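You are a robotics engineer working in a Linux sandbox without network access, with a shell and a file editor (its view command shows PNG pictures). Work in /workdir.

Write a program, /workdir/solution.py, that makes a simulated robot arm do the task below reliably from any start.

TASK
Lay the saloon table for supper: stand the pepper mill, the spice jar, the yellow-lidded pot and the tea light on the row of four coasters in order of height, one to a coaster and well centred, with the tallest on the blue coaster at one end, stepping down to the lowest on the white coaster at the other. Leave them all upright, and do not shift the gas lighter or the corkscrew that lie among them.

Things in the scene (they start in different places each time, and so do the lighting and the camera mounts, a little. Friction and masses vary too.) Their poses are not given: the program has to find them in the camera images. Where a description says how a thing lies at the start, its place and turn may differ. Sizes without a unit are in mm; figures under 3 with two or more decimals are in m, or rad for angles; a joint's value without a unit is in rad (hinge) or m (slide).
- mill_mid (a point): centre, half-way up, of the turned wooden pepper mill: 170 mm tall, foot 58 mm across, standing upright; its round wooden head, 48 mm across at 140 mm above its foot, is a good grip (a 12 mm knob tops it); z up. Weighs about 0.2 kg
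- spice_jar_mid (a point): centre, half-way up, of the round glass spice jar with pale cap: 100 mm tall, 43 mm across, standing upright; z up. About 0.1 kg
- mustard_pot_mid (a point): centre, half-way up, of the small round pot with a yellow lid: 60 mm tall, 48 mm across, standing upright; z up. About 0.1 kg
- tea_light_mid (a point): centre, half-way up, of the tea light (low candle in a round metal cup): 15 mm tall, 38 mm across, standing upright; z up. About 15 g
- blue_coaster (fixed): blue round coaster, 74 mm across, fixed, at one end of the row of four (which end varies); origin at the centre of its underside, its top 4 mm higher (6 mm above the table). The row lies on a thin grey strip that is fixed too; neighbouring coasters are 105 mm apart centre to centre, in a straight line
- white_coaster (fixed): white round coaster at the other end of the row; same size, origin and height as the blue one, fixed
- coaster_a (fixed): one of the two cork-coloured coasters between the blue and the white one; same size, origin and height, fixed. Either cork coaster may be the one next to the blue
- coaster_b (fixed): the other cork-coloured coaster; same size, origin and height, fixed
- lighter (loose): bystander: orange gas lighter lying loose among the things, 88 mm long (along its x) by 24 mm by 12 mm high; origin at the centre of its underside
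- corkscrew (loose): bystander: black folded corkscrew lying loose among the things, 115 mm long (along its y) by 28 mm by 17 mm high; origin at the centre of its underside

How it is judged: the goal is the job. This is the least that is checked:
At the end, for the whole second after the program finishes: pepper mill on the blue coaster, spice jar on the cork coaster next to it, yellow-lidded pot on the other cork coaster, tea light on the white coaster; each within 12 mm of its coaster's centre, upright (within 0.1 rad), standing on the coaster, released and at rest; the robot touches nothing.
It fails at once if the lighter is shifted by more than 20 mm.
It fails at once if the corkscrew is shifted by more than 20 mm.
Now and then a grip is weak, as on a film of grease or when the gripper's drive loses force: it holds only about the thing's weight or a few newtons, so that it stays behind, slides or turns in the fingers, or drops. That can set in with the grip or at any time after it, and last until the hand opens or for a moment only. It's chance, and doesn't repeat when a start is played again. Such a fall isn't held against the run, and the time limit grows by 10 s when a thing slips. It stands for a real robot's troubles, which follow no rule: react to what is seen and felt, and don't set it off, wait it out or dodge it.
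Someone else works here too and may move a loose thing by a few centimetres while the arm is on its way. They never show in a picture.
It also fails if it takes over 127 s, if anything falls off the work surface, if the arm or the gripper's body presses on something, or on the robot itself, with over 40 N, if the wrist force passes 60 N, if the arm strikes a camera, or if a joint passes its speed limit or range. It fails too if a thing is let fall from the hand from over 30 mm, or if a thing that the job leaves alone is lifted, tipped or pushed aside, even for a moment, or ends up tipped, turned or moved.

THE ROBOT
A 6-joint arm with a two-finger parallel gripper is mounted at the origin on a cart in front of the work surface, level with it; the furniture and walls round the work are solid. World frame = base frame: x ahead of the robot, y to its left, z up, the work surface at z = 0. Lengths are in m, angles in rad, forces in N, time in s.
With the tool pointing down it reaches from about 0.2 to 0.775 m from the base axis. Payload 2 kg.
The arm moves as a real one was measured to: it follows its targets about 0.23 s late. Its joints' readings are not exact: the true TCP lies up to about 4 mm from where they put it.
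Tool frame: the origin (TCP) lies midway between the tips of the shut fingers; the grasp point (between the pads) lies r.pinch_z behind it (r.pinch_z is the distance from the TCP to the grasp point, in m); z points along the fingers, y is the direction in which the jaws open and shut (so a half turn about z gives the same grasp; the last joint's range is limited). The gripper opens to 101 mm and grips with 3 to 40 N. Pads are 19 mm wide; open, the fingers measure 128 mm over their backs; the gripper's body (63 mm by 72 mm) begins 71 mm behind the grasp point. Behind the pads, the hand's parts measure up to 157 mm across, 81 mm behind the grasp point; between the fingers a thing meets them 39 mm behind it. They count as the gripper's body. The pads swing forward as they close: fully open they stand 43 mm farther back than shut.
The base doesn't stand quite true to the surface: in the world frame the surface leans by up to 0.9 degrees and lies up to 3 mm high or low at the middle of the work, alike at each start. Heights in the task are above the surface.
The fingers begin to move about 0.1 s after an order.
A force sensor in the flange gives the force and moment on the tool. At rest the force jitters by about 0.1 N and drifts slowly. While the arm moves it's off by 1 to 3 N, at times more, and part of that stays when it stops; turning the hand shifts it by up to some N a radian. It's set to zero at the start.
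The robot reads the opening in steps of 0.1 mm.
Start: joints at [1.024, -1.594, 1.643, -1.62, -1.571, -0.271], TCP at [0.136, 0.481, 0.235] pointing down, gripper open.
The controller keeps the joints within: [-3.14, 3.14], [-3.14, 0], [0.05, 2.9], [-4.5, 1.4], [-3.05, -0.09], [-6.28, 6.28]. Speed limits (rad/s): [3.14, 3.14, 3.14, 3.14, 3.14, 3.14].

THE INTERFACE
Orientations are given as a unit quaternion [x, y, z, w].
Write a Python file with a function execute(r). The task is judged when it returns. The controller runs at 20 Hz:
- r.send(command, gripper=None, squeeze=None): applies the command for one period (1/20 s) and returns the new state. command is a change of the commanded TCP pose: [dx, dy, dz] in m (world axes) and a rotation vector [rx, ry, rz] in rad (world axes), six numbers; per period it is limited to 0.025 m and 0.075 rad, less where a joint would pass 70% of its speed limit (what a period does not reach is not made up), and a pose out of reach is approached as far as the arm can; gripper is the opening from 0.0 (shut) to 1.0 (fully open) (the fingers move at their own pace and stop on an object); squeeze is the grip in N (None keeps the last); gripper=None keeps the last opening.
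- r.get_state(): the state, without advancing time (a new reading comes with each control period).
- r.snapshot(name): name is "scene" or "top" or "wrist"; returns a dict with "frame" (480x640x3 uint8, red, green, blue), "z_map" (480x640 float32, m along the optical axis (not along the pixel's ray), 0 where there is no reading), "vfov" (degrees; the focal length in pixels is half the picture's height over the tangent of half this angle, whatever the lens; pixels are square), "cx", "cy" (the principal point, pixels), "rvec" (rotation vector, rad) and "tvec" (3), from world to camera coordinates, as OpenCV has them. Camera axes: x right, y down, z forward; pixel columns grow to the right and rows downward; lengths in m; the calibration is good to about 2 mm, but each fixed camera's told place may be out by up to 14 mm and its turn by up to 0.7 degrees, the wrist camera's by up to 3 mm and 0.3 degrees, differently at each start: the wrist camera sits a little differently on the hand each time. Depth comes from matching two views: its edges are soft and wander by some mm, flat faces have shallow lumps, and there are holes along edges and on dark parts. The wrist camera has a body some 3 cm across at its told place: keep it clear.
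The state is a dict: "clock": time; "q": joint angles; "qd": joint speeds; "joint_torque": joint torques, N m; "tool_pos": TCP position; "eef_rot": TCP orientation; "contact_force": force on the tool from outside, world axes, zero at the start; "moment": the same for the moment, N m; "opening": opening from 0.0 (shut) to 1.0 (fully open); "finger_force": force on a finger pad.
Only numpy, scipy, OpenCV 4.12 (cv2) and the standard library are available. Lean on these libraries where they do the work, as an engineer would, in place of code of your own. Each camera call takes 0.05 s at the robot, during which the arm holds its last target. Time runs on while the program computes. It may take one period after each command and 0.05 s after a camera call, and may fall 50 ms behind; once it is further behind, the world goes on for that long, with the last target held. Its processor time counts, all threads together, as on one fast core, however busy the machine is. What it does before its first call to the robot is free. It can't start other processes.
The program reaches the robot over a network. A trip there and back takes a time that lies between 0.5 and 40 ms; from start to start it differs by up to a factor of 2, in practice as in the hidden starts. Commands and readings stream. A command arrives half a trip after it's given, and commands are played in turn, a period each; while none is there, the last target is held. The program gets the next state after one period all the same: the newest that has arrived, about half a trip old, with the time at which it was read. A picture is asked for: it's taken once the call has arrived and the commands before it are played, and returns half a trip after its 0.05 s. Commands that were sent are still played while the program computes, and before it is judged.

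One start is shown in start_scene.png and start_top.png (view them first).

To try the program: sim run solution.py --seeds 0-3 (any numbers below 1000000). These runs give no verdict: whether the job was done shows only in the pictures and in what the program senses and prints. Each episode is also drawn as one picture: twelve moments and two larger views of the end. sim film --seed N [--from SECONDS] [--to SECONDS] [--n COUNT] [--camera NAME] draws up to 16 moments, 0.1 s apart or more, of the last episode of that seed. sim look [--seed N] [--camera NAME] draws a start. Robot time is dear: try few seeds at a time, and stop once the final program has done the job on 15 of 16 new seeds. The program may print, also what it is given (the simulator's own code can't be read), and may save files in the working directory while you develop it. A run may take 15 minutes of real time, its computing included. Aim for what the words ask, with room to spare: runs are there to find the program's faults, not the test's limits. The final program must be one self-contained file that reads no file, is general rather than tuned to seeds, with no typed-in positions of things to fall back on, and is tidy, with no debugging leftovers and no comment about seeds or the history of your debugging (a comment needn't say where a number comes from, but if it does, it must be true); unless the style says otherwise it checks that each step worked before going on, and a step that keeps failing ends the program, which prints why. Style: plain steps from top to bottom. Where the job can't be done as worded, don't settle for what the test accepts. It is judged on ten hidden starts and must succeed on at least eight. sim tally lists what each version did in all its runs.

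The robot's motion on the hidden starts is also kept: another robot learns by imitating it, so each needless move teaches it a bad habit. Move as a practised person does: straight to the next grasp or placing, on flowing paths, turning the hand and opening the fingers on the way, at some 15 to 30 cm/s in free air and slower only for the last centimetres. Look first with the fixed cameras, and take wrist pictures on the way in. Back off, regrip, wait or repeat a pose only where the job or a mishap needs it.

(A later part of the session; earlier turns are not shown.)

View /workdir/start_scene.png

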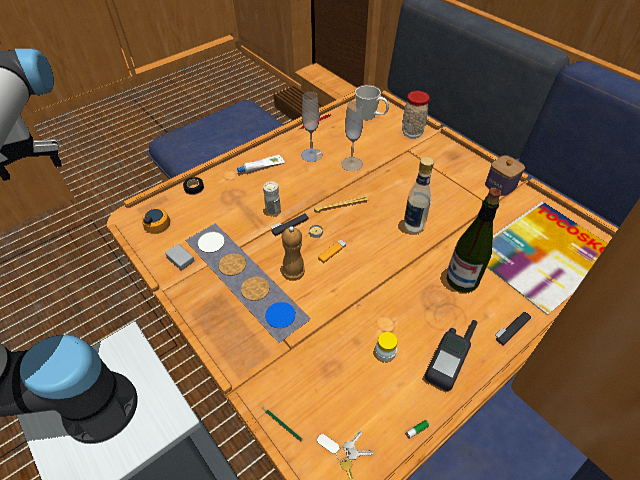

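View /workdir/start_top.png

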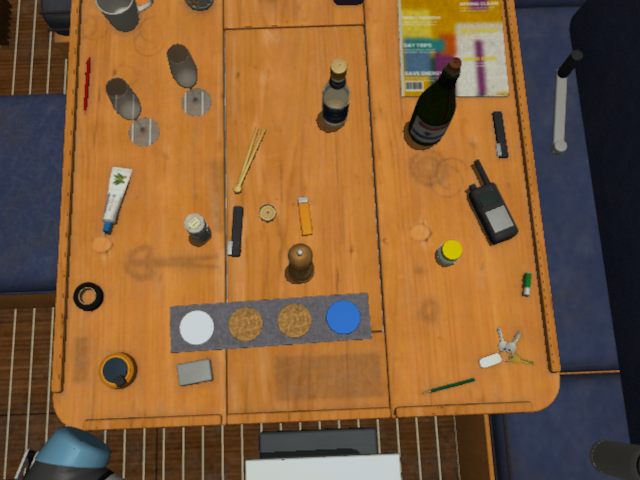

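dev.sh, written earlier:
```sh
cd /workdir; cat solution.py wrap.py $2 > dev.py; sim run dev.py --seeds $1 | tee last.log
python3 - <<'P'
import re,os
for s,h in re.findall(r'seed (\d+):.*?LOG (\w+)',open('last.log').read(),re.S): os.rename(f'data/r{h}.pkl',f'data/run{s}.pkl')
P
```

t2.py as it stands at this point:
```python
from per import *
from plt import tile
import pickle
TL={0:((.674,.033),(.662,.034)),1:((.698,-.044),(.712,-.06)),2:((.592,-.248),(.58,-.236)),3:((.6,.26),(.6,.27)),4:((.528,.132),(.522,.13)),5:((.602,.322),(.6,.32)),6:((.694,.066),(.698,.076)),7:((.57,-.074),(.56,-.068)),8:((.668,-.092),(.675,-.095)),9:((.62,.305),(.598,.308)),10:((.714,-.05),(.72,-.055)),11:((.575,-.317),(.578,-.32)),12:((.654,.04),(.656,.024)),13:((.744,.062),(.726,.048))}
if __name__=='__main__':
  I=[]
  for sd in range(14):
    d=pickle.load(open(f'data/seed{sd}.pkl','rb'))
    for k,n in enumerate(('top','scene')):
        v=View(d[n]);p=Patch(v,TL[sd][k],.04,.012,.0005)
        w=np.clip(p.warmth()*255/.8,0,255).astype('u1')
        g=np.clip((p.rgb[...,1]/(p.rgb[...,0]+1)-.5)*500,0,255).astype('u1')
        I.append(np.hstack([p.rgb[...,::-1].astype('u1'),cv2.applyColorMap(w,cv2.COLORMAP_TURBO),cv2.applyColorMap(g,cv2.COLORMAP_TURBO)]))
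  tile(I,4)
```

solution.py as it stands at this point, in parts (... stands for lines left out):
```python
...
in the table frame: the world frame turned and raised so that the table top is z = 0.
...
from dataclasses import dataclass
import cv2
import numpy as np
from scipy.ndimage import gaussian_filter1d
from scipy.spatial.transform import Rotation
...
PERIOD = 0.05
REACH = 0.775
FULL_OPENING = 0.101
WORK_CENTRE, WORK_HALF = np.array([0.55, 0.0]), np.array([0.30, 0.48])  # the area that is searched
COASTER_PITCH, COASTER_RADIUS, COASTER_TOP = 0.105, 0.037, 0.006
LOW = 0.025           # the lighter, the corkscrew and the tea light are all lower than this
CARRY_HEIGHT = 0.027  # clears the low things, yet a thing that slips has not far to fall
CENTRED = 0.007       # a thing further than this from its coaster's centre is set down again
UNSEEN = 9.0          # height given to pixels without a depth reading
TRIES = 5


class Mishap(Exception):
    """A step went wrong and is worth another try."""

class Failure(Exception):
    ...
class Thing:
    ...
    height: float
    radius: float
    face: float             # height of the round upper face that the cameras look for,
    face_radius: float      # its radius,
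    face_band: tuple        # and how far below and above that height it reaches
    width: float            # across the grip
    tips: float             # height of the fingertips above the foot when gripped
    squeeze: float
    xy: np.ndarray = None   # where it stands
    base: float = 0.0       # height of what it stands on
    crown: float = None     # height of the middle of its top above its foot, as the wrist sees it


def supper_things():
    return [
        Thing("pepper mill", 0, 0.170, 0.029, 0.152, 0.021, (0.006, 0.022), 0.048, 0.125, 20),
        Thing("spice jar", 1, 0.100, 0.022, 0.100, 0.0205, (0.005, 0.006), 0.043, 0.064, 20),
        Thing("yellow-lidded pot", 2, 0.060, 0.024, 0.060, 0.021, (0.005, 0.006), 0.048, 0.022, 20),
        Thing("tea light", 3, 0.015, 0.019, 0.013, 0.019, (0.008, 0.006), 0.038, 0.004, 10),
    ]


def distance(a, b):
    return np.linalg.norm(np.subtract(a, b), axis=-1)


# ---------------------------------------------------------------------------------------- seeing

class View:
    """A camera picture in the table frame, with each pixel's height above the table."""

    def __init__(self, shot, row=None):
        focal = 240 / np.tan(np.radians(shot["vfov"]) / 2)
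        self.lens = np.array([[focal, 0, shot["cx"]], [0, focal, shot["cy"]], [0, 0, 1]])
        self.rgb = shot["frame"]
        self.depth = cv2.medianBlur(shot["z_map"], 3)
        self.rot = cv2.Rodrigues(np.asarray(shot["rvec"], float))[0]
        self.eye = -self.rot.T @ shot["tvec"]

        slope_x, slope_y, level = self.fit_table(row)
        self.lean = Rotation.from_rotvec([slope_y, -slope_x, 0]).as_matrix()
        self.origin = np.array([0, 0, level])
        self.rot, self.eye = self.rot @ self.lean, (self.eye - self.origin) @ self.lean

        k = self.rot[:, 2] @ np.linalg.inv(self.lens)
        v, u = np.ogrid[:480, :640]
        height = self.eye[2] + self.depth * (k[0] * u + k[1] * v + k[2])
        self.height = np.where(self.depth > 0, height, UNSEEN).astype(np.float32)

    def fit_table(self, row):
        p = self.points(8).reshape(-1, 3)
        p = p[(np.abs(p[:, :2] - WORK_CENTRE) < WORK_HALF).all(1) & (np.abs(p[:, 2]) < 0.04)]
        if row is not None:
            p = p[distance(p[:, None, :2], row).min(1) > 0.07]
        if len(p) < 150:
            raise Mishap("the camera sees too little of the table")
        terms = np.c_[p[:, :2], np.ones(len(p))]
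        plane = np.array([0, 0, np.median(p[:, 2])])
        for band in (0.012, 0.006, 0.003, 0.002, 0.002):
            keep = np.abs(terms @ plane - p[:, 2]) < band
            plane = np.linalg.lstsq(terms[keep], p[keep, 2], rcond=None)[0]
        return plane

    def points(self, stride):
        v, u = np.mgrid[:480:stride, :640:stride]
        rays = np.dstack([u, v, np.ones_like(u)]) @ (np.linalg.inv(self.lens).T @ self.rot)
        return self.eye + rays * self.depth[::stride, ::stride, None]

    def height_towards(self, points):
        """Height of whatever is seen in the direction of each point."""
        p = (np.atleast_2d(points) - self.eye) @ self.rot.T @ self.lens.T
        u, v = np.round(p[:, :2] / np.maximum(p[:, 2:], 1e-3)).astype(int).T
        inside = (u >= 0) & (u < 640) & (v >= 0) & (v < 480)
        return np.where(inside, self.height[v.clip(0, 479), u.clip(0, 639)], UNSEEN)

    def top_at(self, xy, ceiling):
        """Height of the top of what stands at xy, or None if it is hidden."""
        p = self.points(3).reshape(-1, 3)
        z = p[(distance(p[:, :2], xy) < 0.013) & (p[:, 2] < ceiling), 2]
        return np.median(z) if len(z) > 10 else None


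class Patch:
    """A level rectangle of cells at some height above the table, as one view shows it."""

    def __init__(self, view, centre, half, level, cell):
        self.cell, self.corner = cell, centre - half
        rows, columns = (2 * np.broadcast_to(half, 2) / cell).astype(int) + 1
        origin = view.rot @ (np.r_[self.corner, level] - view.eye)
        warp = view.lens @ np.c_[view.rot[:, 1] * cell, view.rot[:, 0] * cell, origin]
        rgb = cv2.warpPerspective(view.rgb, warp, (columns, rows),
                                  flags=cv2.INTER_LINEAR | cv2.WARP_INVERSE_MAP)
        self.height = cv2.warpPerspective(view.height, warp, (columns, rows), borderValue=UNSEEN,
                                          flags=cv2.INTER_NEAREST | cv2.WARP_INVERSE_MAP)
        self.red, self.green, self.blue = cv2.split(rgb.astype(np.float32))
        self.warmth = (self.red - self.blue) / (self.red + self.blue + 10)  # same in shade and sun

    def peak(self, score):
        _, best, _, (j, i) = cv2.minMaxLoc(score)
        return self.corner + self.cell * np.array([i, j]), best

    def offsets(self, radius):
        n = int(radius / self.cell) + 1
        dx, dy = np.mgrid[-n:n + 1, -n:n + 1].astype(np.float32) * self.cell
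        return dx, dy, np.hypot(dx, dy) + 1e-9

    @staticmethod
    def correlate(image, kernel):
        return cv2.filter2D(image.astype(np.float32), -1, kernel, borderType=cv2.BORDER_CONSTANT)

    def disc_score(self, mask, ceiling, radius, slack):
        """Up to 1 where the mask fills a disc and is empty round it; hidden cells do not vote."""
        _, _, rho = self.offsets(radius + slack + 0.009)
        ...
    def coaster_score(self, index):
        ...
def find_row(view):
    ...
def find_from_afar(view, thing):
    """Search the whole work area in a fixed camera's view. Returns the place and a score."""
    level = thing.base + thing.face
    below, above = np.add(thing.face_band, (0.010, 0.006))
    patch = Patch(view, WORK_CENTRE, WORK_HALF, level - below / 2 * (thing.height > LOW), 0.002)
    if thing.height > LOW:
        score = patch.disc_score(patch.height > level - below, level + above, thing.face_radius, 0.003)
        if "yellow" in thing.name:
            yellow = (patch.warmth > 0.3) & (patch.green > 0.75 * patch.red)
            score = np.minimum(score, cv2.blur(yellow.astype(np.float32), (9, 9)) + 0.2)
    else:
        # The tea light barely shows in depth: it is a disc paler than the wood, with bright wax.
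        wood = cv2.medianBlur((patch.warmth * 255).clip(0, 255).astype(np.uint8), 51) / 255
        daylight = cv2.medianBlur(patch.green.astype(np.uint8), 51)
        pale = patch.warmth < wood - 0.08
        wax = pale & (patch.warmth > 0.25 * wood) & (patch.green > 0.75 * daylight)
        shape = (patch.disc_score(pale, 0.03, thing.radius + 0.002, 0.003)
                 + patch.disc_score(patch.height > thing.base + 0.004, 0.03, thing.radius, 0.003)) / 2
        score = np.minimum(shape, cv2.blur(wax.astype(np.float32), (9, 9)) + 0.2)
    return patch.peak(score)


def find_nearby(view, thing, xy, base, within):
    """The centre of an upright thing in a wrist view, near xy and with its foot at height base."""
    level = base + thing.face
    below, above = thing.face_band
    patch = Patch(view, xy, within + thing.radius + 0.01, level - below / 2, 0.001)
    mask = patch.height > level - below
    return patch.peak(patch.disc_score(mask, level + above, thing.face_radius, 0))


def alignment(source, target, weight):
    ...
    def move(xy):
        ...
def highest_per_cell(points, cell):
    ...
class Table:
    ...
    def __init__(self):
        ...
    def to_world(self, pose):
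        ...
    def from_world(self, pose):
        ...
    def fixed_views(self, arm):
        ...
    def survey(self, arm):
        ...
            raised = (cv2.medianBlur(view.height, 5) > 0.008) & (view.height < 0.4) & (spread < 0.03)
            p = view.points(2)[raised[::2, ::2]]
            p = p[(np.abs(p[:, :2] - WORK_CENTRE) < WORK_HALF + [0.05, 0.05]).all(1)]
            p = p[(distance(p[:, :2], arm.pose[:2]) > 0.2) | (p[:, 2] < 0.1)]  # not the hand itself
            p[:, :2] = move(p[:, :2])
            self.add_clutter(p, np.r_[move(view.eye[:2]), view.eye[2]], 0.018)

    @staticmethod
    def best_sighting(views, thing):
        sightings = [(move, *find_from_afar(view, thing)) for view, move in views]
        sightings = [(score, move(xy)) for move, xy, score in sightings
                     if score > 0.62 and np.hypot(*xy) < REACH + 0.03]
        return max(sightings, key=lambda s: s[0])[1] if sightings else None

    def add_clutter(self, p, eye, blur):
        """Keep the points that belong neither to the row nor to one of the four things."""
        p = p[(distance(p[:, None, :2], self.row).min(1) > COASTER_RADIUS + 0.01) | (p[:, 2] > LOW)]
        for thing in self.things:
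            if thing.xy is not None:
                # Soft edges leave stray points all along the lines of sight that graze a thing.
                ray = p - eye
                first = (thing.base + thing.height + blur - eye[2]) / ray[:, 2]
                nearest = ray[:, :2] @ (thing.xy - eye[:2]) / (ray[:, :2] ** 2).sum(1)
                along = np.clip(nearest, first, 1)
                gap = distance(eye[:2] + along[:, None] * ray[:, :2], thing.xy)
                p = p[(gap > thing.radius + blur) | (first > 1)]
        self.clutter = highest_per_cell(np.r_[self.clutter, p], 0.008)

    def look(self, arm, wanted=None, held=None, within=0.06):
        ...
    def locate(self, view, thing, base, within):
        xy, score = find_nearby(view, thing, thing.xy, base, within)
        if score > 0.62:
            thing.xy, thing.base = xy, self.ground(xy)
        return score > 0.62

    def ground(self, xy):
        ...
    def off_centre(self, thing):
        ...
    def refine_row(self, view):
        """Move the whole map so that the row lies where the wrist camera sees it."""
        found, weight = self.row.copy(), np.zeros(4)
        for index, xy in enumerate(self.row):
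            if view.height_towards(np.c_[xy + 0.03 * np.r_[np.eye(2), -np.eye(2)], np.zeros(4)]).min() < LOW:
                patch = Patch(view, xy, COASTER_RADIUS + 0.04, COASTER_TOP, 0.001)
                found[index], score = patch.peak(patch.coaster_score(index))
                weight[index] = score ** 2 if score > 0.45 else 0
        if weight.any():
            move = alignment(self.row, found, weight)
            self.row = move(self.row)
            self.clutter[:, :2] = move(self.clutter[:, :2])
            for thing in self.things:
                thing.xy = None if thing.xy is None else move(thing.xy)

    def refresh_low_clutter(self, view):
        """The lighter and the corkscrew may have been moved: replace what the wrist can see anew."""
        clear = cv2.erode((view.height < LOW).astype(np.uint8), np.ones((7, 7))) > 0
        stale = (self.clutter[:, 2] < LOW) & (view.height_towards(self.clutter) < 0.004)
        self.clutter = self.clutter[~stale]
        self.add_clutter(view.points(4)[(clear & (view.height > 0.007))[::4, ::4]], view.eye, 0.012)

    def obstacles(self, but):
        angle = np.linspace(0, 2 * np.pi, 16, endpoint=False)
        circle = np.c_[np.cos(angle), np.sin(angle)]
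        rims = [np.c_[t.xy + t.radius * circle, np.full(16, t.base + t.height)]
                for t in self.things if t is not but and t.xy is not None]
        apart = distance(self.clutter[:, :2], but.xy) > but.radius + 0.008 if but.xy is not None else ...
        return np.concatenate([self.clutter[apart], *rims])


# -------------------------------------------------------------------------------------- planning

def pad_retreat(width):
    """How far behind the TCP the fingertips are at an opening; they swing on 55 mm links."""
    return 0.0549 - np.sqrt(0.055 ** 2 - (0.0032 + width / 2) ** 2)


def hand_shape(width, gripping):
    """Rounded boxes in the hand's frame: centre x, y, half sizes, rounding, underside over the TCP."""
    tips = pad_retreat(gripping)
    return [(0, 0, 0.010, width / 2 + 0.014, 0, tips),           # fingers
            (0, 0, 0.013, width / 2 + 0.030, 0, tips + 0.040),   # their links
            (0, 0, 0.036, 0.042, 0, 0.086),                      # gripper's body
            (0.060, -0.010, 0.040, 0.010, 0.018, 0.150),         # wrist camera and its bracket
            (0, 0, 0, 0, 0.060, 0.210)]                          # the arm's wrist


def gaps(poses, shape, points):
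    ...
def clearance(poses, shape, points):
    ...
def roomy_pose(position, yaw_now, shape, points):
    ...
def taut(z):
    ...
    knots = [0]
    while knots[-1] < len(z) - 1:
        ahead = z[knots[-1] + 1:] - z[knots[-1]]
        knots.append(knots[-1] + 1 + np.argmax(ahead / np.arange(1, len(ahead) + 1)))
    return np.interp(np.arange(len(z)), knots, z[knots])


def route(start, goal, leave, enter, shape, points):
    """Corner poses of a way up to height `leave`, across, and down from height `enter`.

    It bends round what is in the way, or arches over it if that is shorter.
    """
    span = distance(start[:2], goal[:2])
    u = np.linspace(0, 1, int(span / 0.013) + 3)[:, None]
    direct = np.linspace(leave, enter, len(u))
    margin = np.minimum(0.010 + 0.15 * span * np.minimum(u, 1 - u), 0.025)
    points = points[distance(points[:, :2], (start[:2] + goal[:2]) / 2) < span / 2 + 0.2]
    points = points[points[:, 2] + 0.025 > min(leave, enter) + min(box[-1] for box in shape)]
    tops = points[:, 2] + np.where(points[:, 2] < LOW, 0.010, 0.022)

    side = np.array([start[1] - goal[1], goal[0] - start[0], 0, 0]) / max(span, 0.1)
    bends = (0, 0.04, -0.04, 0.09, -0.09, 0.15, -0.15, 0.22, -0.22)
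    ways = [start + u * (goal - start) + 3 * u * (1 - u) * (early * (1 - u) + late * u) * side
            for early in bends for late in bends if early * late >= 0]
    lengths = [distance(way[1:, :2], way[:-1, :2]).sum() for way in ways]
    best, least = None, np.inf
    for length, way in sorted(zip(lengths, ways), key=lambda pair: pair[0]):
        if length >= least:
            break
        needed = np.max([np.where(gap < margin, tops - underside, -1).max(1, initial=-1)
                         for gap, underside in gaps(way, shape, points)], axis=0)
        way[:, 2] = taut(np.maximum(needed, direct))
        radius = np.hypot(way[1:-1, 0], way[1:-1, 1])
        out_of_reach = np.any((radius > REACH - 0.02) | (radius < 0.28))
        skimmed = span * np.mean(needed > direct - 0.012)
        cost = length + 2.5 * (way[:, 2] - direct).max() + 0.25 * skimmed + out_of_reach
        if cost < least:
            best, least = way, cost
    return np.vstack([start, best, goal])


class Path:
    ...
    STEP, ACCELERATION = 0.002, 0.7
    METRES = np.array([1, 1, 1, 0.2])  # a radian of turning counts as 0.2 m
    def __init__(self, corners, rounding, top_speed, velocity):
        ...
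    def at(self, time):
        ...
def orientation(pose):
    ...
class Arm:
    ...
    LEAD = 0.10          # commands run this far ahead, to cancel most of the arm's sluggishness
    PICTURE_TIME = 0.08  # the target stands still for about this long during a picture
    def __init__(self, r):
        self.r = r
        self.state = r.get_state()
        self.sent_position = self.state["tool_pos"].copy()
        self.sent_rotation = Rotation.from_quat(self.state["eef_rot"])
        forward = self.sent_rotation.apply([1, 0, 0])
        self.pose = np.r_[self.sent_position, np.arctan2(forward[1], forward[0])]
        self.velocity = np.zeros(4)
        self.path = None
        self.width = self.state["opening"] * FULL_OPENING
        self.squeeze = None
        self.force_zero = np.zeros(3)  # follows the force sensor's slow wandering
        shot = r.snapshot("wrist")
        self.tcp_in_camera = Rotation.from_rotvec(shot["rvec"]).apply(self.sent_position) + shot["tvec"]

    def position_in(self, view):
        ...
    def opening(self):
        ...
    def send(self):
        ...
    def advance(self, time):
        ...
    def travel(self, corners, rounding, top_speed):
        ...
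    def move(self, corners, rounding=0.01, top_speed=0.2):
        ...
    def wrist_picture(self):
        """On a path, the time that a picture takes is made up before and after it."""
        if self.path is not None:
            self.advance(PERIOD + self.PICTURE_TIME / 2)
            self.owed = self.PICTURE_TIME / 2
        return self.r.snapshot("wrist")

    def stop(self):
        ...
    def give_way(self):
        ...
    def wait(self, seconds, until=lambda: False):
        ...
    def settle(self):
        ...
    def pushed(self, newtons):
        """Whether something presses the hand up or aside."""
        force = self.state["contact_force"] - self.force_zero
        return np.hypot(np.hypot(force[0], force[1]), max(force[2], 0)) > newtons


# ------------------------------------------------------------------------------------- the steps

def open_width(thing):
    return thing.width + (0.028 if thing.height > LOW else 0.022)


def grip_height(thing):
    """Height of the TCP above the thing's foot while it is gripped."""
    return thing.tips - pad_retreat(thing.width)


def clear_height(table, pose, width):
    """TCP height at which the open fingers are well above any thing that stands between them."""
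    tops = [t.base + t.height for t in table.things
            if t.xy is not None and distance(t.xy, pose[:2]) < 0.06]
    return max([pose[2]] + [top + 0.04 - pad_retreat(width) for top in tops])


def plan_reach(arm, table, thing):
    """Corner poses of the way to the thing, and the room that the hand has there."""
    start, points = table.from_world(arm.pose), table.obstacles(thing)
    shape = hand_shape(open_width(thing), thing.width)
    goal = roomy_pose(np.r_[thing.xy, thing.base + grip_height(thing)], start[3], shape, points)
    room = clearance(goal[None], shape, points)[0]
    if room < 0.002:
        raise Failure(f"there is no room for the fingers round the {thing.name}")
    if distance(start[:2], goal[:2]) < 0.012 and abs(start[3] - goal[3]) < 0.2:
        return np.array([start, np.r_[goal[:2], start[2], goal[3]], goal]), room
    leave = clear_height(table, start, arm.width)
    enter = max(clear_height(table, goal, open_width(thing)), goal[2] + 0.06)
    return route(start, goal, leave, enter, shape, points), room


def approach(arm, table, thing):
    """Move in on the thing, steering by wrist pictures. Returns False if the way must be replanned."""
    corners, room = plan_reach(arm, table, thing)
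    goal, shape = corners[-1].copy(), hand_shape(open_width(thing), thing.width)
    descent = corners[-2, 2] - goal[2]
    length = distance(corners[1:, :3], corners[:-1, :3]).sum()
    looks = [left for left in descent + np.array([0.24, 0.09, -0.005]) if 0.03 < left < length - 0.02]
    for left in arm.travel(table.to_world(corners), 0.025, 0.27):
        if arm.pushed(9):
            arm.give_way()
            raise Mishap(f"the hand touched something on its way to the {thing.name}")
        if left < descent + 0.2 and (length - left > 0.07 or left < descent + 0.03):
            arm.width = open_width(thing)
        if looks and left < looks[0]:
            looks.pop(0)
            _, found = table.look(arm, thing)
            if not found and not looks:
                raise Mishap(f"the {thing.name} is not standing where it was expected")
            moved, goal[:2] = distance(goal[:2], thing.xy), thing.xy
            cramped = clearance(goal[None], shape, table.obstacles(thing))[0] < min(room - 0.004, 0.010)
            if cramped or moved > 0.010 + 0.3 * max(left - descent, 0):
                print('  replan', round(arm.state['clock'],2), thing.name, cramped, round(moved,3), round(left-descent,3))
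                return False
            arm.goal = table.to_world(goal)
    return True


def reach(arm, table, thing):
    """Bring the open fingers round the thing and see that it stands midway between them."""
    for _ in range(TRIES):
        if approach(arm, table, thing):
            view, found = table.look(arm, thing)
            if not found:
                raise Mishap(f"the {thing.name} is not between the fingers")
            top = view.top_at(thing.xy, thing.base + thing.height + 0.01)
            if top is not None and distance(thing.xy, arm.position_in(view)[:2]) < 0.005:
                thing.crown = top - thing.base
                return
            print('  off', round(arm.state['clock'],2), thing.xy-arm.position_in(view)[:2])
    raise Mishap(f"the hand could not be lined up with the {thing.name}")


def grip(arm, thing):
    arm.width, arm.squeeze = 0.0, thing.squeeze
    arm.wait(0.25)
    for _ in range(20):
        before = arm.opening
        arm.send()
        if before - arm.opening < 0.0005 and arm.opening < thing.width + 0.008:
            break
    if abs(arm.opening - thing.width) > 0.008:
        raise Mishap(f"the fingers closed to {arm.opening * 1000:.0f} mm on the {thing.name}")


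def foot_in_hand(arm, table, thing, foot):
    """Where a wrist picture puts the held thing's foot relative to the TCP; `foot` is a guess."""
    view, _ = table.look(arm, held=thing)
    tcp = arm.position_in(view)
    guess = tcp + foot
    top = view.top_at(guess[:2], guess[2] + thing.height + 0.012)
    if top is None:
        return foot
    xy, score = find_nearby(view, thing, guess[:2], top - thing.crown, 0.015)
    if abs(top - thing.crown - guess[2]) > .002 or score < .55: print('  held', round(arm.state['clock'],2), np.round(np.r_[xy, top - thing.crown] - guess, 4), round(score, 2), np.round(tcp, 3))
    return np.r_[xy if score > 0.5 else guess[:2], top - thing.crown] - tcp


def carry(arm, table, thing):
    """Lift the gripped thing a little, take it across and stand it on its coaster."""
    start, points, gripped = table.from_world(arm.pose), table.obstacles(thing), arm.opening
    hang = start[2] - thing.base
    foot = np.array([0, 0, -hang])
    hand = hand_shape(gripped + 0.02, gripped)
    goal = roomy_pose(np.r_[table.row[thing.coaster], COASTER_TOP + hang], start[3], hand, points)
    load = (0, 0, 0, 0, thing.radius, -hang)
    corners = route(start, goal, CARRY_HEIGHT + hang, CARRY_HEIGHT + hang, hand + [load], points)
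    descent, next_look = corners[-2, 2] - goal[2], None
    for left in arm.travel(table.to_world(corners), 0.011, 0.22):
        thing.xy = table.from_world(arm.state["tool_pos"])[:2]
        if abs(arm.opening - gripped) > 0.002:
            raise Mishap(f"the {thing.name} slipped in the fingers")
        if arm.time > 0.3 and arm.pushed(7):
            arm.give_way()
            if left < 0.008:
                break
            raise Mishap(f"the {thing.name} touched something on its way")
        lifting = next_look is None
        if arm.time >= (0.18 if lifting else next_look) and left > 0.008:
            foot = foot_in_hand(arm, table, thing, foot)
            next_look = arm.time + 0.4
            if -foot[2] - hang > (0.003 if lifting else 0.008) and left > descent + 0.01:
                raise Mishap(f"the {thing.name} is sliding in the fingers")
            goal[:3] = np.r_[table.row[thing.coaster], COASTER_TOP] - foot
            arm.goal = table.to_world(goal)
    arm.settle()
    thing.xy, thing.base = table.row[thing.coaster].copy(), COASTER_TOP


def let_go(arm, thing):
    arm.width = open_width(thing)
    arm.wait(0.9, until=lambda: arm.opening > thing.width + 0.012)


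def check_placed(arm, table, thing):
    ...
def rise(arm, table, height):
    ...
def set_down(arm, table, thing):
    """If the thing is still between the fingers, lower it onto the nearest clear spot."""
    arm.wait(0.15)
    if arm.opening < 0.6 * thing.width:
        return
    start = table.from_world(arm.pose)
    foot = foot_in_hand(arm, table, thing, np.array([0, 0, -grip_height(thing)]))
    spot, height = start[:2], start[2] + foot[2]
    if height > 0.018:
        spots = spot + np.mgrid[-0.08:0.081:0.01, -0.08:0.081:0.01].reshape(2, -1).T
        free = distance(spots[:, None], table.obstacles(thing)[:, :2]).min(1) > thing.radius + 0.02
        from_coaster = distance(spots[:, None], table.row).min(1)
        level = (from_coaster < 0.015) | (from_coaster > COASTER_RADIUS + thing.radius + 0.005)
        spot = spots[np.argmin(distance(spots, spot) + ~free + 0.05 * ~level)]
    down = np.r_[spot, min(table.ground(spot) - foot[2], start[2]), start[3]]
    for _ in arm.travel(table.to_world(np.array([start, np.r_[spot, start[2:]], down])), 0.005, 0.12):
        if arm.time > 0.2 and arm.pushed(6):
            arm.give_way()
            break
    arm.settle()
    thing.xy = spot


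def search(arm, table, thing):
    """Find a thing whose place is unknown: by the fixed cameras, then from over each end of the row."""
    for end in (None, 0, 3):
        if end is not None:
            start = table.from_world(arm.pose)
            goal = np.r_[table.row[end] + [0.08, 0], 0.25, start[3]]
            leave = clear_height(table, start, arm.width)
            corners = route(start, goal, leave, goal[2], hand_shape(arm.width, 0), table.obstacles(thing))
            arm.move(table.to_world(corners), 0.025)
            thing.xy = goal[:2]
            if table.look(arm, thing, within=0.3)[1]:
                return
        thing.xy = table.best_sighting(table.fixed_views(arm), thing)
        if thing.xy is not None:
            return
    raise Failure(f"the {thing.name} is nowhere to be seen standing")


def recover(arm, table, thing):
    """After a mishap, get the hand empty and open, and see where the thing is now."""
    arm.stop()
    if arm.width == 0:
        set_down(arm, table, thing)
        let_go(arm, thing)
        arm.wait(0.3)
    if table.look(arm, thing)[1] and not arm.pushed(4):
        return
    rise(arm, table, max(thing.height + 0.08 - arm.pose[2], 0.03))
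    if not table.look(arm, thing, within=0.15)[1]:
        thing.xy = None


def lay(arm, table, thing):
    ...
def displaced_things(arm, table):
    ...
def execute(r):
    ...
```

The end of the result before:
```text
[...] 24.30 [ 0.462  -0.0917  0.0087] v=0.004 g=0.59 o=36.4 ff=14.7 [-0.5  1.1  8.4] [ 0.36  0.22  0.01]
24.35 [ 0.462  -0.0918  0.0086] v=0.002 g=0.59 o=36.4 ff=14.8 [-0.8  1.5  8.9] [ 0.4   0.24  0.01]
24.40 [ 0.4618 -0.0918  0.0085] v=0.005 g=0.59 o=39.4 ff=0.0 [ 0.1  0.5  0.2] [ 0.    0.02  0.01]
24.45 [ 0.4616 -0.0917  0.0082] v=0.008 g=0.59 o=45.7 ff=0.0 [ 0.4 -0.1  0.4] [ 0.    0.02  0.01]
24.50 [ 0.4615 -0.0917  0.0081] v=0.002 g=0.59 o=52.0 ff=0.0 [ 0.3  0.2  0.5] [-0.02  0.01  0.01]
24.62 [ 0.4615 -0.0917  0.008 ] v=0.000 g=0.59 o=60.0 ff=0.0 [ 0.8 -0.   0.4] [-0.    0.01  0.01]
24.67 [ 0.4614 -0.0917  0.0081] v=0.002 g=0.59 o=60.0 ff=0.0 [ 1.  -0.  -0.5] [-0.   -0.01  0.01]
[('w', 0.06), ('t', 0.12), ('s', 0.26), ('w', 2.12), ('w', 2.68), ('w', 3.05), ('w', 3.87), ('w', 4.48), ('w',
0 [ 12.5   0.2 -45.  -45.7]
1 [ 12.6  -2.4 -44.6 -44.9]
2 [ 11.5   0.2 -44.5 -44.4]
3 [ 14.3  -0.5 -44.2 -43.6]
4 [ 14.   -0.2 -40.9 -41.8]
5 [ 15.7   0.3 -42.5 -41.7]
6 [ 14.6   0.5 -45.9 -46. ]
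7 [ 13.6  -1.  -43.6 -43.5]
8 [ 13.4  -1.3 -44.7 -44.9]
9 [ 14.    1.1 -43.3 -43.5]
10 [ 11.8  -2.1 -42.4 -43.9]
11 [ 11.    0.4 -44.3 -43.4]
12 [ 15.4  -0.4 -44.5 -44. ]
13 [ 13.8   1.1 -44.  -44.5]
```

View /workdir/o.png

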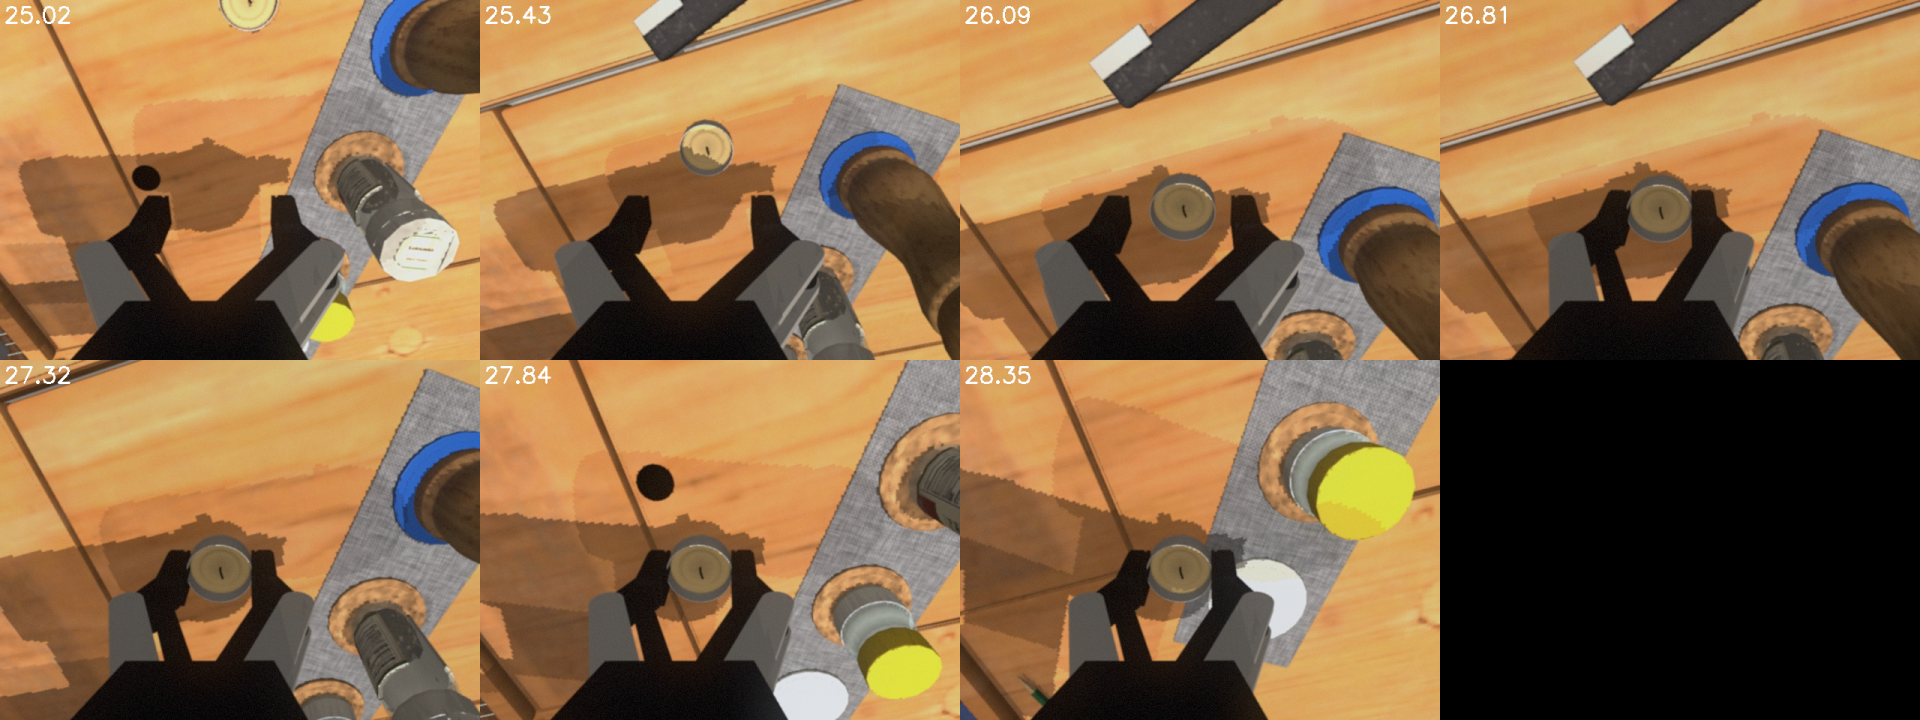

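```bash
cd /workdir; python3 - <<'E'
t=open('solution.py').read()
def rep(a,b):
    global t
    assert t.count(a)==1,a
    t=t.replace(a,b)
def between(a,b,new):
    global t
    i=t.index(a);j=t.index(b,i);t=t[:i]+new+t[j:]
between("    squeeze: float\n","def distance",'''    squeeze: float
    yellow: bool = False
    xy: np.ndarray = None   # where it stands
    base: float = 0.0       # height of what it stands on
    crown: float = None     # height of the middle of its top above its foot, as the wrist sees it


def supper_things():
    return [
        Thing("pepper mill", coaster=0, height=0.170, radius=0.029, width=0.048, tips=0.124,
              face=0.152, face_radius=0.021, face_band=(0.006, 0.022), squeeze=20),
        Thing("spice jar", coaster=1, height=0.100, radius=0.022, width=0.042, tips=0.064,
              face=0.100, face_radius=0.0205, face_band=(0.005, 0.006), squeeze=20),
        Thing("yellow-lidded pot", coaster=2, height=0.060, radius=0.024, width=0.047, tips=0.021,
              face=0.060, face_radius=0.021, face_band=(0.005, 0.006), squeeze=20, yellow=True),
        Thing("tea light", coaster=3, height=0.015, radius=0.019, width=0.037, tips=0.0045,
              face=0.013, face_radius=0.019, face_band=(0.008, 0.006), squeeze=10),
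    ]


''')
rep('if "yellow" in thing.name:','if thing.yellow:')
rep("""        score = np.minimum(shape, cv2.blur(wax.astype(np.float32), (9, 9)) + 0.2)
    return patch.peak(score)
""","""        score = np.minimum(shape, cv2.blur(wax.astype(np.float32), (9, 9)) + 0.2)
    x, y = patch.corner[:, None, None] + patch.cell * np.indices(score.shape)
    return patch.peak(score * (np.hypot(x, y) < REACH + 0.02))
""")
rep("""        sightings = [(move, *find_from_afar(view, thing)) for view, move in views]
        sightings = [(score, move(xy)) for move, xy, score in sightings
                     if score > 0.62 and np.hypot(*xy) < REACH + 0.03]
        return max(sightings, key=lambda s: s[0])[1] if sightings else None
""","""        best, best_score = None, SURE
        for view, move in views:
            xy, score = find_from_afar(view, thing)
            if score > best_score:
                best, best_score = move(xy), score
        return best
""")
t=t.replace("score > 0.62","score > SURE")
rep("UNSEEN = 9.0 ","SURE = 0.62           # the score from which a match counts as the thing\nUNSEEN = 9.0 ")
rep("""                found[index], score = patch.peak(patch.coaster_score(index))
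                weight[index] = score ** 2 if score > 0.45 else 0
""","""                found[index], score = patch.peak(patch.coaster_score(index))
                if score > 0.45 and distance(found[index], xy) < 0.04:
                    weight[index] = score ** 2
""")
between("    def obstacles(self","\n\n# -----",'''    def forget_clutter_at(self, thing, margin):
        """Points this close to a thing are the thing itself, mapped before it was recognised."""
        self.clutter = self.clutter[distance(self.clutter[:, :2], thing.xy) > thing.radius + margin]

    def obstacles(self, but):
        angle = np.linspace(0, 2 * np.pi, 16, endpoint=False)
        circle = np.c_[np.cos(angle), np.sin(angle)]
        rims = [np.c_[t.xy + t.radius * circle, np.full(16, t.base + t.height)]
                for t in self.things if t is not but and t.xy is not None]
        return np.concatenate([self.clutter, *rims])
''')
rep("""            thing.xy, thing.base = xy, self.ground(xy)
""","""            thing.xy, thing.base = xy, self.ground(xy)
            self.forget_clutter_at(thing, 0.008)
""")
between("def hand_shape","def gaps",'''def hand_shape(widest, narrowest):
    """The hand between two openings, as rounded boxes in its own frame.

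    Each is: centre x and y, half sizes x and y, rounding, height of its underside above the TCP.
    """
    middle, low, high = (widest + narrowest) / 2, pad_retreat(narrowest), pad_retreat(widest)
    return [(0, 0, 0.010, middle / 2 + 0.014, 0, low),           # fingers, nearly closed
            (0, 0, 0.010, widest / 2 + 0.014, 0, (low + high) / 2),  # fingers, open
            (0, 0, 0.013, widest / 2 + 0.030, 0, (low + high) / 2 + 0.040),  # their links
            (0, 0, 0.036, 0.042, 0, 0.086),                      # gripper's body
            (0.060, -0.010, 0.040, 0.010, 0.018, 0.150),         # wrist camera and its bracket
            (0, 0, 0, 0, 0.060, 0.210)]                          # the arm's wrist


''')
rep("def route(start, goal, leave, enter, shape, points):","def route(start, goal, leave, enter, shape, points, climb_cost=2.0):")
rep("length + 2.5 * (way","length + climb_cost * (way")
rep("hand + [load], points)","hand + [load], points, 5.0)")
rep("""        shot = r.snapshot("wrist")
        self.tcp_in_camera = Rotation.from_rotvec(shot["rvec"]).apply(self.sent_position) + shot["tvec"]
""","""        self.calibrate_wrist_camera()

    def calibrate_wrist_camera(self):
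        \"\"\"Find how far the camera sits from its told place, by where it sees the open fingers.\"\"\"
        shot = self.r.snapshot("wrist")
        world_to_camera = Rotation.from_rotvec(shot["rvec"])
        tool_to_camera = world_to_camera * self.sent_rotation
        tcp = world_to_camera.apply(self.sent_position) + shot["tvec"]
        v, u = np.nonzero((shot["z_map"] > 0) & (shot["z_map"] < 0.2))
        seen = np.c_[u, v, np.ones(len(u))] @ np.linalg.inv(lens_of(shot)).T * shot["z_map"][v, u, None]
        x, y, z = ((seen - tcp) @ tool_to_camera.as_matrix()).T
        fingers = [(side * y > 0.045) & (z > -0.07) & (x > 0.002) for side in (1, -1)]
        error = np.zeros(3)
        if min(finger.sum() for finger in fingers) > 100:
            front, middle, tip = np.mean([(np.median(x[f]), np.median(y[f]), np.percentile(z[f], 98))
                                          for f in fingers], axis=0)
            error = np.clip([front - 0.0095, middle, tip + 0.044], -0.004, 0.004)
        self.camera_error = tool_to_camera.apply(error)
        self.tcp_in_camera = tcp + self.camera_error
""")
rep("""        return self.r.snapshot("wrist")

    def stop""","""        shot = self.r.snapshot("wrist")
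        return dict(shot, tvec=shot["tvec"] + self.camera_error)

    def stop""")
rep("""        focal = 240 / np.tan(np.radians(shot["vfov"]) / 2)
        self.lens = np.array([[focal, 0, shot["cx"]], [0, focal, shot["cy"]], [0, 0, 1]])
""","""        self.lens = lens_of(shot)
""")
rep("class View:",'''def lens_of(shot):
    focal = 240 / np.tan(np.radians(shot["vfov"]) / 2)
    return np.array([[focal, 0, shot["cx"]], [0, focal, shot["cy"]], [0, 0, 1]])


class View:''')
between("def open_width","def grip_height",'''def open_width(thing):
    return thing.width + 0.044


def release_width(thing):
    return thing.width + 0.024


''')
between("def plan_reach","def reach(",'''def plan_reach(arm, table, thing):
    """Corner poses of the way to the thing, and the room that the hand has there."""
    start, points = table.from_world(arm.pose), table.obstacles(thing)
    shape = hand_shape(open_width(thing), thing.width)
    goal = roomy_pose(np.r_[thing.xy, thing.base + grip_height(thing)], start[3], shape, points)
    room = clearance(goal[None], shape, points)[0]
    if room < 0.002:
        raise Failure(f"there is no room for the fingers round the {thing.name}")
    between_fingers = distance(start[:2], goal[:2]) < (arm.opening - thing.width) / 2 - 0.002
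    if between_fingers and abs(start[3] - goal[3]) < 0.2:
        return np.array([start, np.r_[goal[:2], start[2], goal[3]], goal]), room
    leave = clear_height(table, start, arm.width)
    enter = max(clear_height(table, goal, open_width(thing)), goal[2] + 0.06)
    return route(start, goal, leave, enter, shape, points), room


def approach(arm, table, thing):
    """Move in on the thing, steering by wrist pictures. Returns False if the way must be replanned."""
    corners, room = plan_reach(arm, table, thing)
    goal, shape = corners[-1].copy(), hand_shape(open_width(thing), thing.width)
    descent = corners[-2, 2] - goal[2]
    length = distance(corners[1:, :3], corners[:-1, :3]).sum()
    looks = [left for left in (descent + 0.24, descent + 0.10, max(descent, 0.06), 0.024) if left < length - 0.03]
    for left in arm.travel(table.to_world(corners), 0.025, 0.27):
        if arm.time > 0.2 and arm.pushed(9):
            arm.give_way()
            raise Mishap(f"the hand touched something on its way to the {thing.name}")
        if left < descent + 0.2 and (length - left > 0.07 or left < descent + 0.03):
            arm.width = open_width(thing)
        if looks and left < looks[0]:
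            looks.pop(0)
            _, found = table.look(arm, thing)
            if not found and not looks:
                raise Mishap(f"the {thing.name} is not standing where it was expected")
            moved, goal[:2] = distance(goal[:2], thing.xy), thing.xy
            goal[2] = thing.base + grip_height(thing)
            cramped = clearance(goal[None], shape, table.obstacles(thing))[0] < min(room - 0.004, 0.010)
            if cramped or moved > 0.016 + 0.5 * (left - 0.024):
                print('  replan', round(arm.state['clock'],2), thing.name, cramped, round(moved,3), round(left,3))
                return False
            arm.goal = table.to_world(goal)
    return True


''')
between("def grip(arm","def foot_in_hand",'''def grip(arm, thing):
    arm.width, arm.squeeze, arm.gripping = thing.width - 0.008, thing.squeeze, True
    arm.wait(0.9, until=lambda: arm.state["finger_force"] > 0.8 * thing.squeeze)
    arm.send()
    if abs(arm.opening - thing.width) > 0.006 or arm.state["finger_force"] < 0.6 * thing.squeeze:
        raise Mishap(f"the fingers have no firm hold of the {thing.name}")


''')
rep("        self.squeeze = None\n","        self.squeeze, self.gripping = None, False\n")
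rep("hand = hand_shape(gripped + 0.02, gripped)","hand = hand_shape(release_width(thing), gripped)")
rep("    descent, next_look = corners[-2, 2] - goal[2], None\n","    descent, next_look, weak_readings = corners[-2, 2] - goal[2], None, 0\n")
rep("""        if abs(arm.opening - gripped) > 0.002:
            raise Mishap(f"the {thing.name} slipped in the fingers")
""","""        weak_readings = weak_readings + 1 if arm.state["finger_force"] < 0.5 * thing.squeeze else 0
        if abs(arm.opening - gripped) > 0.002 or (weak_readings > 1 and left > descent):
            raise Mishap(f"the grip on the {thing.name} gave way")
""")
rep("if arm.time >= (0.18 if lifting else next_look) and left > 0.008:","if arm.time >= (0.18 if lifting else next_look) and left > 0.008 and not weak_readings:")
rep("(0.003 if lifting else 0.008) and left > descent + 0.01","(0.003 if lifting else 0.006) and left > descent")
rep("""    arm.width = open_width(thing)
    arm.wait(0.9,""","""    arm.width, arm.gripping = release_width(thing), False
    arm.wait(0.9,""")
rep("""    arm.wait(0.15)
    if arm.opening < 0.6 * thing.width:
        return
""","""    arm.send()
    if arm.opening < thing.width - 0.007:
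        return
""")
rep("if arm.width == 0:","if arm.gripping:")
rep("""            if table.look(arm, thing, within=0.3)[1]:
                return
        thing.xy = table.best_sighting(table.fixed_views(arm), thing)
        if thing.xy is not None:
            return
""","""        if end is None or not table.look(arm, thing, within=0.3)[1]:
            thing.xy, thing.base = None, 0.0
            thing.xy = table.best_sighting(table.fixed_views(arm), thing)
        if thing.xy is not None:
            table.forget_clutter_at(thing, 0.02)
            return
""")
rep("            thing.xy, thing.base = None, 0.0\n","            thing.base = 0.0\n")
open('solution.py','w').write(t)
E
cat > t5.py <<'E'
from solution import *
import pickle,types
np.set_printoptions(precision=1,suppress=True,linewidth=220)
E=[]
for sd in range(14):
    d=pickle.load(open(f'data/seed{sd}.pkl','rb'))
    arm=Arm(types.SimpleNamespace(snapshot=lambda n:d[n],get_state=lambda:d['state']))
    e=(Rotation.from_rotvec(d['wrist']['rvec'])*arm.sent_rotation).inv().apply(arm.camera_error)*1000;E.append(e)
    T=Table();T.survey(arm);o=[]
    pk=Patch.peak
    def peak(p,s):
        xy,b=pk(p,s);s=s.copy();i,j=((xy-p.corner)/p.cell).round().astype(int);cv2.circle(s,(j,i),int(.04/p.cell),-1,-1);o.append(f'{b:.2f}/{pk(p,s)[1]:.2f}');return xy,b
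    V=T.fixed_views(arm);Patch.peak=peak
    P=[[m(find_from_afar(v,t)[0]) for t in T.things] for v,m in V];Patch.peak=pk
    print(sd,e,*o,distance(P[0],P[-1])*1000)
print(np.mean(E,0))
E
python3 t5.py
```

```text
0 [-1.3  0.3 -0.2] 0.92/0.13 0.97/0.40 0.99/0.27 0.94/0.48 0.68/0.28 0.87/0.62 0.81/0.30 0.84/0.46 [7.9 3.9 7.4 4.2]
1 [-1.1 -2.3 -0.1] 0.89/0.12 0.97/0.40 1.00/0.25 0.93/0.40 0.68/0.25 0.90/0.58 0.83/0.32 0.86/0.42 [6.9 1.7 3.9 4.9]
2 [-2.1  0.2  0.5] 0.91/0.11 0.99/0.33 1.00/0.28 0.97/0.50 0.74/0.23 0.78/0.57 0.83/0.64 0.84/0.48 [3.7 4.  5.1 2. ]
3 [ 0.3 -0.4  0.8] 0.59/0.17 0.51/0.29 0.26/0.21 0.40/0.37 0.70/0.26 0.87/0.63 0.90/0.76 0.74/0.39 [ 14.6  13.6 147.8 160.1]
4 [ 0.  -0.   3.1] 0.88/0.13 0.95/0.44 0.95/0.28 0.98/0.42 0.85/0.26 0.78/0.50 0.88/0.35 0.83/0.41 [3.5 9.3 4.  3.7]
5 [1.9 0.3 2.4] 0.92/0.12 0.90/0.36 0.99/0.26 0.95/0.46 0.64/0.24 0.96/0.66 0.81/0.42 0.75/0.41 [11.4  2.9  7.4  3.6]
6 [ 0.8  0.6 -1.3] 0.92/0.10 0.98/0.44 1.00/0.31 0.82/0.40 0.67/0.30 0.93/0.62 0.96/0.37 0.89/0.40 [11.7  2.8  4.5  4.5]
7 [-0.3 -0.9  1.7] 0.93/0.11 0.96/0.40 0.95/0.29 0.88/0.40 0.76/0.26 0.82/0.55 0.85/0.29 0.91/0.39 [4.5 3.2 0.6 4.4]
8 [-0.3 -1.2  0.4] 0.91/0.09 0.99/0.41 0.98/0.26 0.91/0.42 0.71/0.24 0.94/0.59 0.84/0.30 0.90/0.62 [5.4 1.6 2.4 1.7]
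9 [0.4 1.  1.5] 0.93/0.11 0.89/0.39 0.97/0.28 0.94/0.47 0.79/0.22 0.87/0.58 0.94/0.43 0.89/0.47 [2.6 1.4 4.  1.9]
10 [-1.8 -2.   1.2] 0.78/0.16 0.95/0.35 0.98/0.27 0.99/0.41 0.77/0.20 0.80/0.56 0.87/0.25 0.81/0.68 [2.  4.5 4.  0. ]
11 [-2.6  0.5  0.7] 0.90/0.11 0.99/0.38 1.00/0.27 0.95/0.44 0.69/0.24 0.77/0.60 0.88/0.43 0.99/0.50 [4.9 5.4 5.3 2.1]
12 [ 1.5 -0.3 -0. ] 0.91/0.13 0.97/0.40 0.99/0.29 0.92/0.43 0.78/0.21 0.89/0.49 0.79/0.70 0.85/0.41 [2.8 6.3 4.  2.8]
13 [0.1 1.2 0.6] 0.80/0.10 0.98/0.34 1.00/0.26 0.81/0.40 0.71/0.25 0.86/0.58 0.96/0.70 0.86/0.40 [2.3 3.2 2.8 1.2]
[-0.3 -0.2  0.8]
```

```bash
cd /workdir; python3 - <<'E'
t=open('solution.py').read()
def rep(a,b):
    global t
    assert t.count(a)==1,a
    t=t.replace(a,b)
def between(a,b,new):
    global t
    i=t.index(a);j=t.index(b,i);t=t[:i]+new+t[j:]
rep("tip + 0.044]","tip + 0.043]")
between("    x, y = patch.corner[:, None","\n\ndef find_nearby",'''    i, j = np.nonzero(score > 0.55)
    return patch.corner + patch.cell * np.c_[i, j], score[i, j]
''')
rep("Search the whole work area in a fixed camera's view. Returns the place and a score.","The places in a fixed camera's view of the work area that look like the thing, and their scores.")
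between("    @staticmethod\n    def best_sighting","    def add_clutter",'''    def best_sighting(self, views, thing):
        """The likeliest place within reach that no other thing takes up, or None."""
        best, best_score = None, 0
        for view, move in views:
            places, scores = find_from_afar(view, thing)
            places = move(places)
            scores = scores * (distance(places, 0) < REACH + 0.02)
            for other in self.things:
                if other is not thing and other.xy is not None:
                    scores = scores * (distance(places, other.xy) > other.radius + thing.radius - 0.005)
            if scores.max(initial=0) > best_score:
                best, best_score = places[scores.argmax()], scores.max()
        return best

''')
rep("the score from which a match counts as the thing","the score from which a match in a wrist picture counts as the thing")
open('solution.py','w').write(t)
E
bash dev.sh 12-19 | grep -v "drawn\|LOG\|printed"
```

```text
seed 12: ran (25.96 s, 0.79 s of it while the program computed)
  peaks (forces smoothed over 0.04 s; joint_speed as a share of its limit): {'wrist_N': 5.76, 'joint_speed': 0.24}
    The pepper mill stands 2 mm from its coaster's centre.
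    The spice jar stands 0 mm from its coaster's centre.
    The yellow-lidded pot stands 0 mm from its coaster's centre.
    The tea light stands 4 mm from its coaster's centre.
      final [-0.003 -0.005] 0.0014
      final [-0.    -0.002] 0.0
      final [-0.     0.003] 0.001
      final None 0.0041
    The table is laid.
seed 13: ran (28.03 s, 0.81 s of it while the program computed)
  peaks (forces smoothed over 0.04 s; joint_speed as a share of its limit): {'wrist_N': 4.48, 'joint_speed': 0.21}; upsets: ['mill was moved 32 mm at 3.1 s']
    The pepper mill stands 1 mm from its coaster's centre.
    The spice jar stands 1 mm from its coaster's centre.
    The yellow-lidded pot stands 1 mm from its coaster's centre.
    The tea light stands 5 mm from its coaster's centre.
      final [-0.001 -0.001] 0.0014
      final [-0.    -0.001] 0.002
      final [-0.    -0.004] 0.001
      final None 0.0051
    The table is laid.
seed 14: ran (31.75 s, 0.82 s of it while the program computed)
  peaks (forces smoothed over 0.04 s; joint_speed as a share of its limit): {'wrist_N': 5.41, 'joint_speed': 0.21}
    At 5.0 s the grip on the pepper mill gave way.
      held 5.01 [-0.001   0.     -0.0116] 0.66 [0.7   0.036 0.129]
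    The pepper mill stands 1 mm from its coaster's centre.
    The spice jar stands 1 mm from its coaster's centre.
    The yellow-lidded pot stands 2 mm from its coaster's centre.
    The tea light stands 2 mm from its coaster's centre.
      final [ 0.003 -0.005] 0.0014
      final [ 0.001 -0.003] 0.001
      final [-0.001  0.   ] 0.0022
      final None 0.0022
    The table is laid.
seed 15: ran (27.9 s, 0.74 s of it while the program computed)
  peaks (forces smoothed over 0.04 s; joint_speed as a share of its limit): {'wrist_N': 6.54, 'joint_speed': 0.21}
    The pepper mill stands 0 mm from its coaster's centre.
    The spice jar stands 2 mm from its coaster's centre.
    The yellow-lidded pot stands 2 mm from its coaster's centre.
    The tea light stands 4 mm from its coaster's centre.
      final None 0.0
      final None 0.0014
      final None 0.0028
      final None 0.0045
    The table is laid.
seed 16: ran (26.88 s, 0.81 s of it while the program computed)
  peaks (forces smoothed over 0.04 s; joint_speed as a share of its limit): {'wrist_N': 5.37, 'joint_speed': 0.21}; upsets: ['mill was moved 20 mm at 2.5 s']
    The pepper mill stands 3 mm from its coaster's centre.
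    The spice jar stands 0 mm from its coaster's centre.
    The yellow-lidded pot stands 0 mm from its coaster's centre.
    The tea light stands 3 mm from its coaster's centre.
      final [-0.005 -0.004] 0.0036
      final [ 0.    -0.001] 0.0
      final [-0.001  0.   ] 0.0
      final None 0.0028
    The table is laid.
seed 17: ran (31.33 s, 0.8 s of it while the program computed)
  peaks (forces smoothed over 0.04 s; joint_speed as a share of its limit): {'wrist_N': 21.84, 'joint_speed': 0.22}
    The pepper mill stands 2 mm from its coaster's centre.
    At 10.6 s the grip on the spice jar gave way.
      held 10.6 [-0.001   0.001  -0.0074] 0.62 [0.588 0.25  0.066]
    The spice jar stands 1 mm from its coaster's centre.
    The yellow-lidded pot stands 1 mm from its coaster's centre.
    The tea light stands 1 mm from its coaster's centre.
      final [ 0.005 -0.002] 0.0022
      final [-0.002 -0.001] 0.0014
      final [ 0.004 -0.001] 0.0014
      final None 0.0014
    The table is laid.
seed 18: ran (28.47 s, 0.76 s of it while the program computed)
  peaks (forces smoothed over 0.04 s; joint_speed as a share of its limit): {'wrist_N': 5.12, 'joint_speed': 0.24}; upsets: ['mill was moved 35 mm at 3.7 s']
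    The pepper mill stands 1 mm from its coaster's centre.
    The spice jar stands 0 mm from its coaster's centre.
    The yellow-lidded pot stands 1 mm from its coaster's centre.
    The tea light stands 2 mm from its coaster's centre.
      final [-0.004 -0.001] 0.0022
      final [0.001 0.002] 0.0028
      final [-0.002  0.001] 0.0022
      final None 0.002
    The table is laid.
seed 19: ran (26.23 s, 0.72 s of it while the program computed)
  peaks (forces smoothed over 0.04 s; joint_speed as a share of its limit): {'wrist_N': 4.17, 'joint_speed': 0.21}
    The pepper mill stands 1 mm from its coaster's centre.
    The spice jar stands 2 mm from its coaster's centre.
    The yellow-lidded pot stands 1 mm from its coaster's centre.
    The tea light stands 5 mm from its coaster's centre.
      final [ 0.002 -0.001] 0.001
      final [0.005 0.001] 0.0041
      final [-0.001 -0.001] 0.0032
      final None 0.005
    The table is laid.
8 run
```

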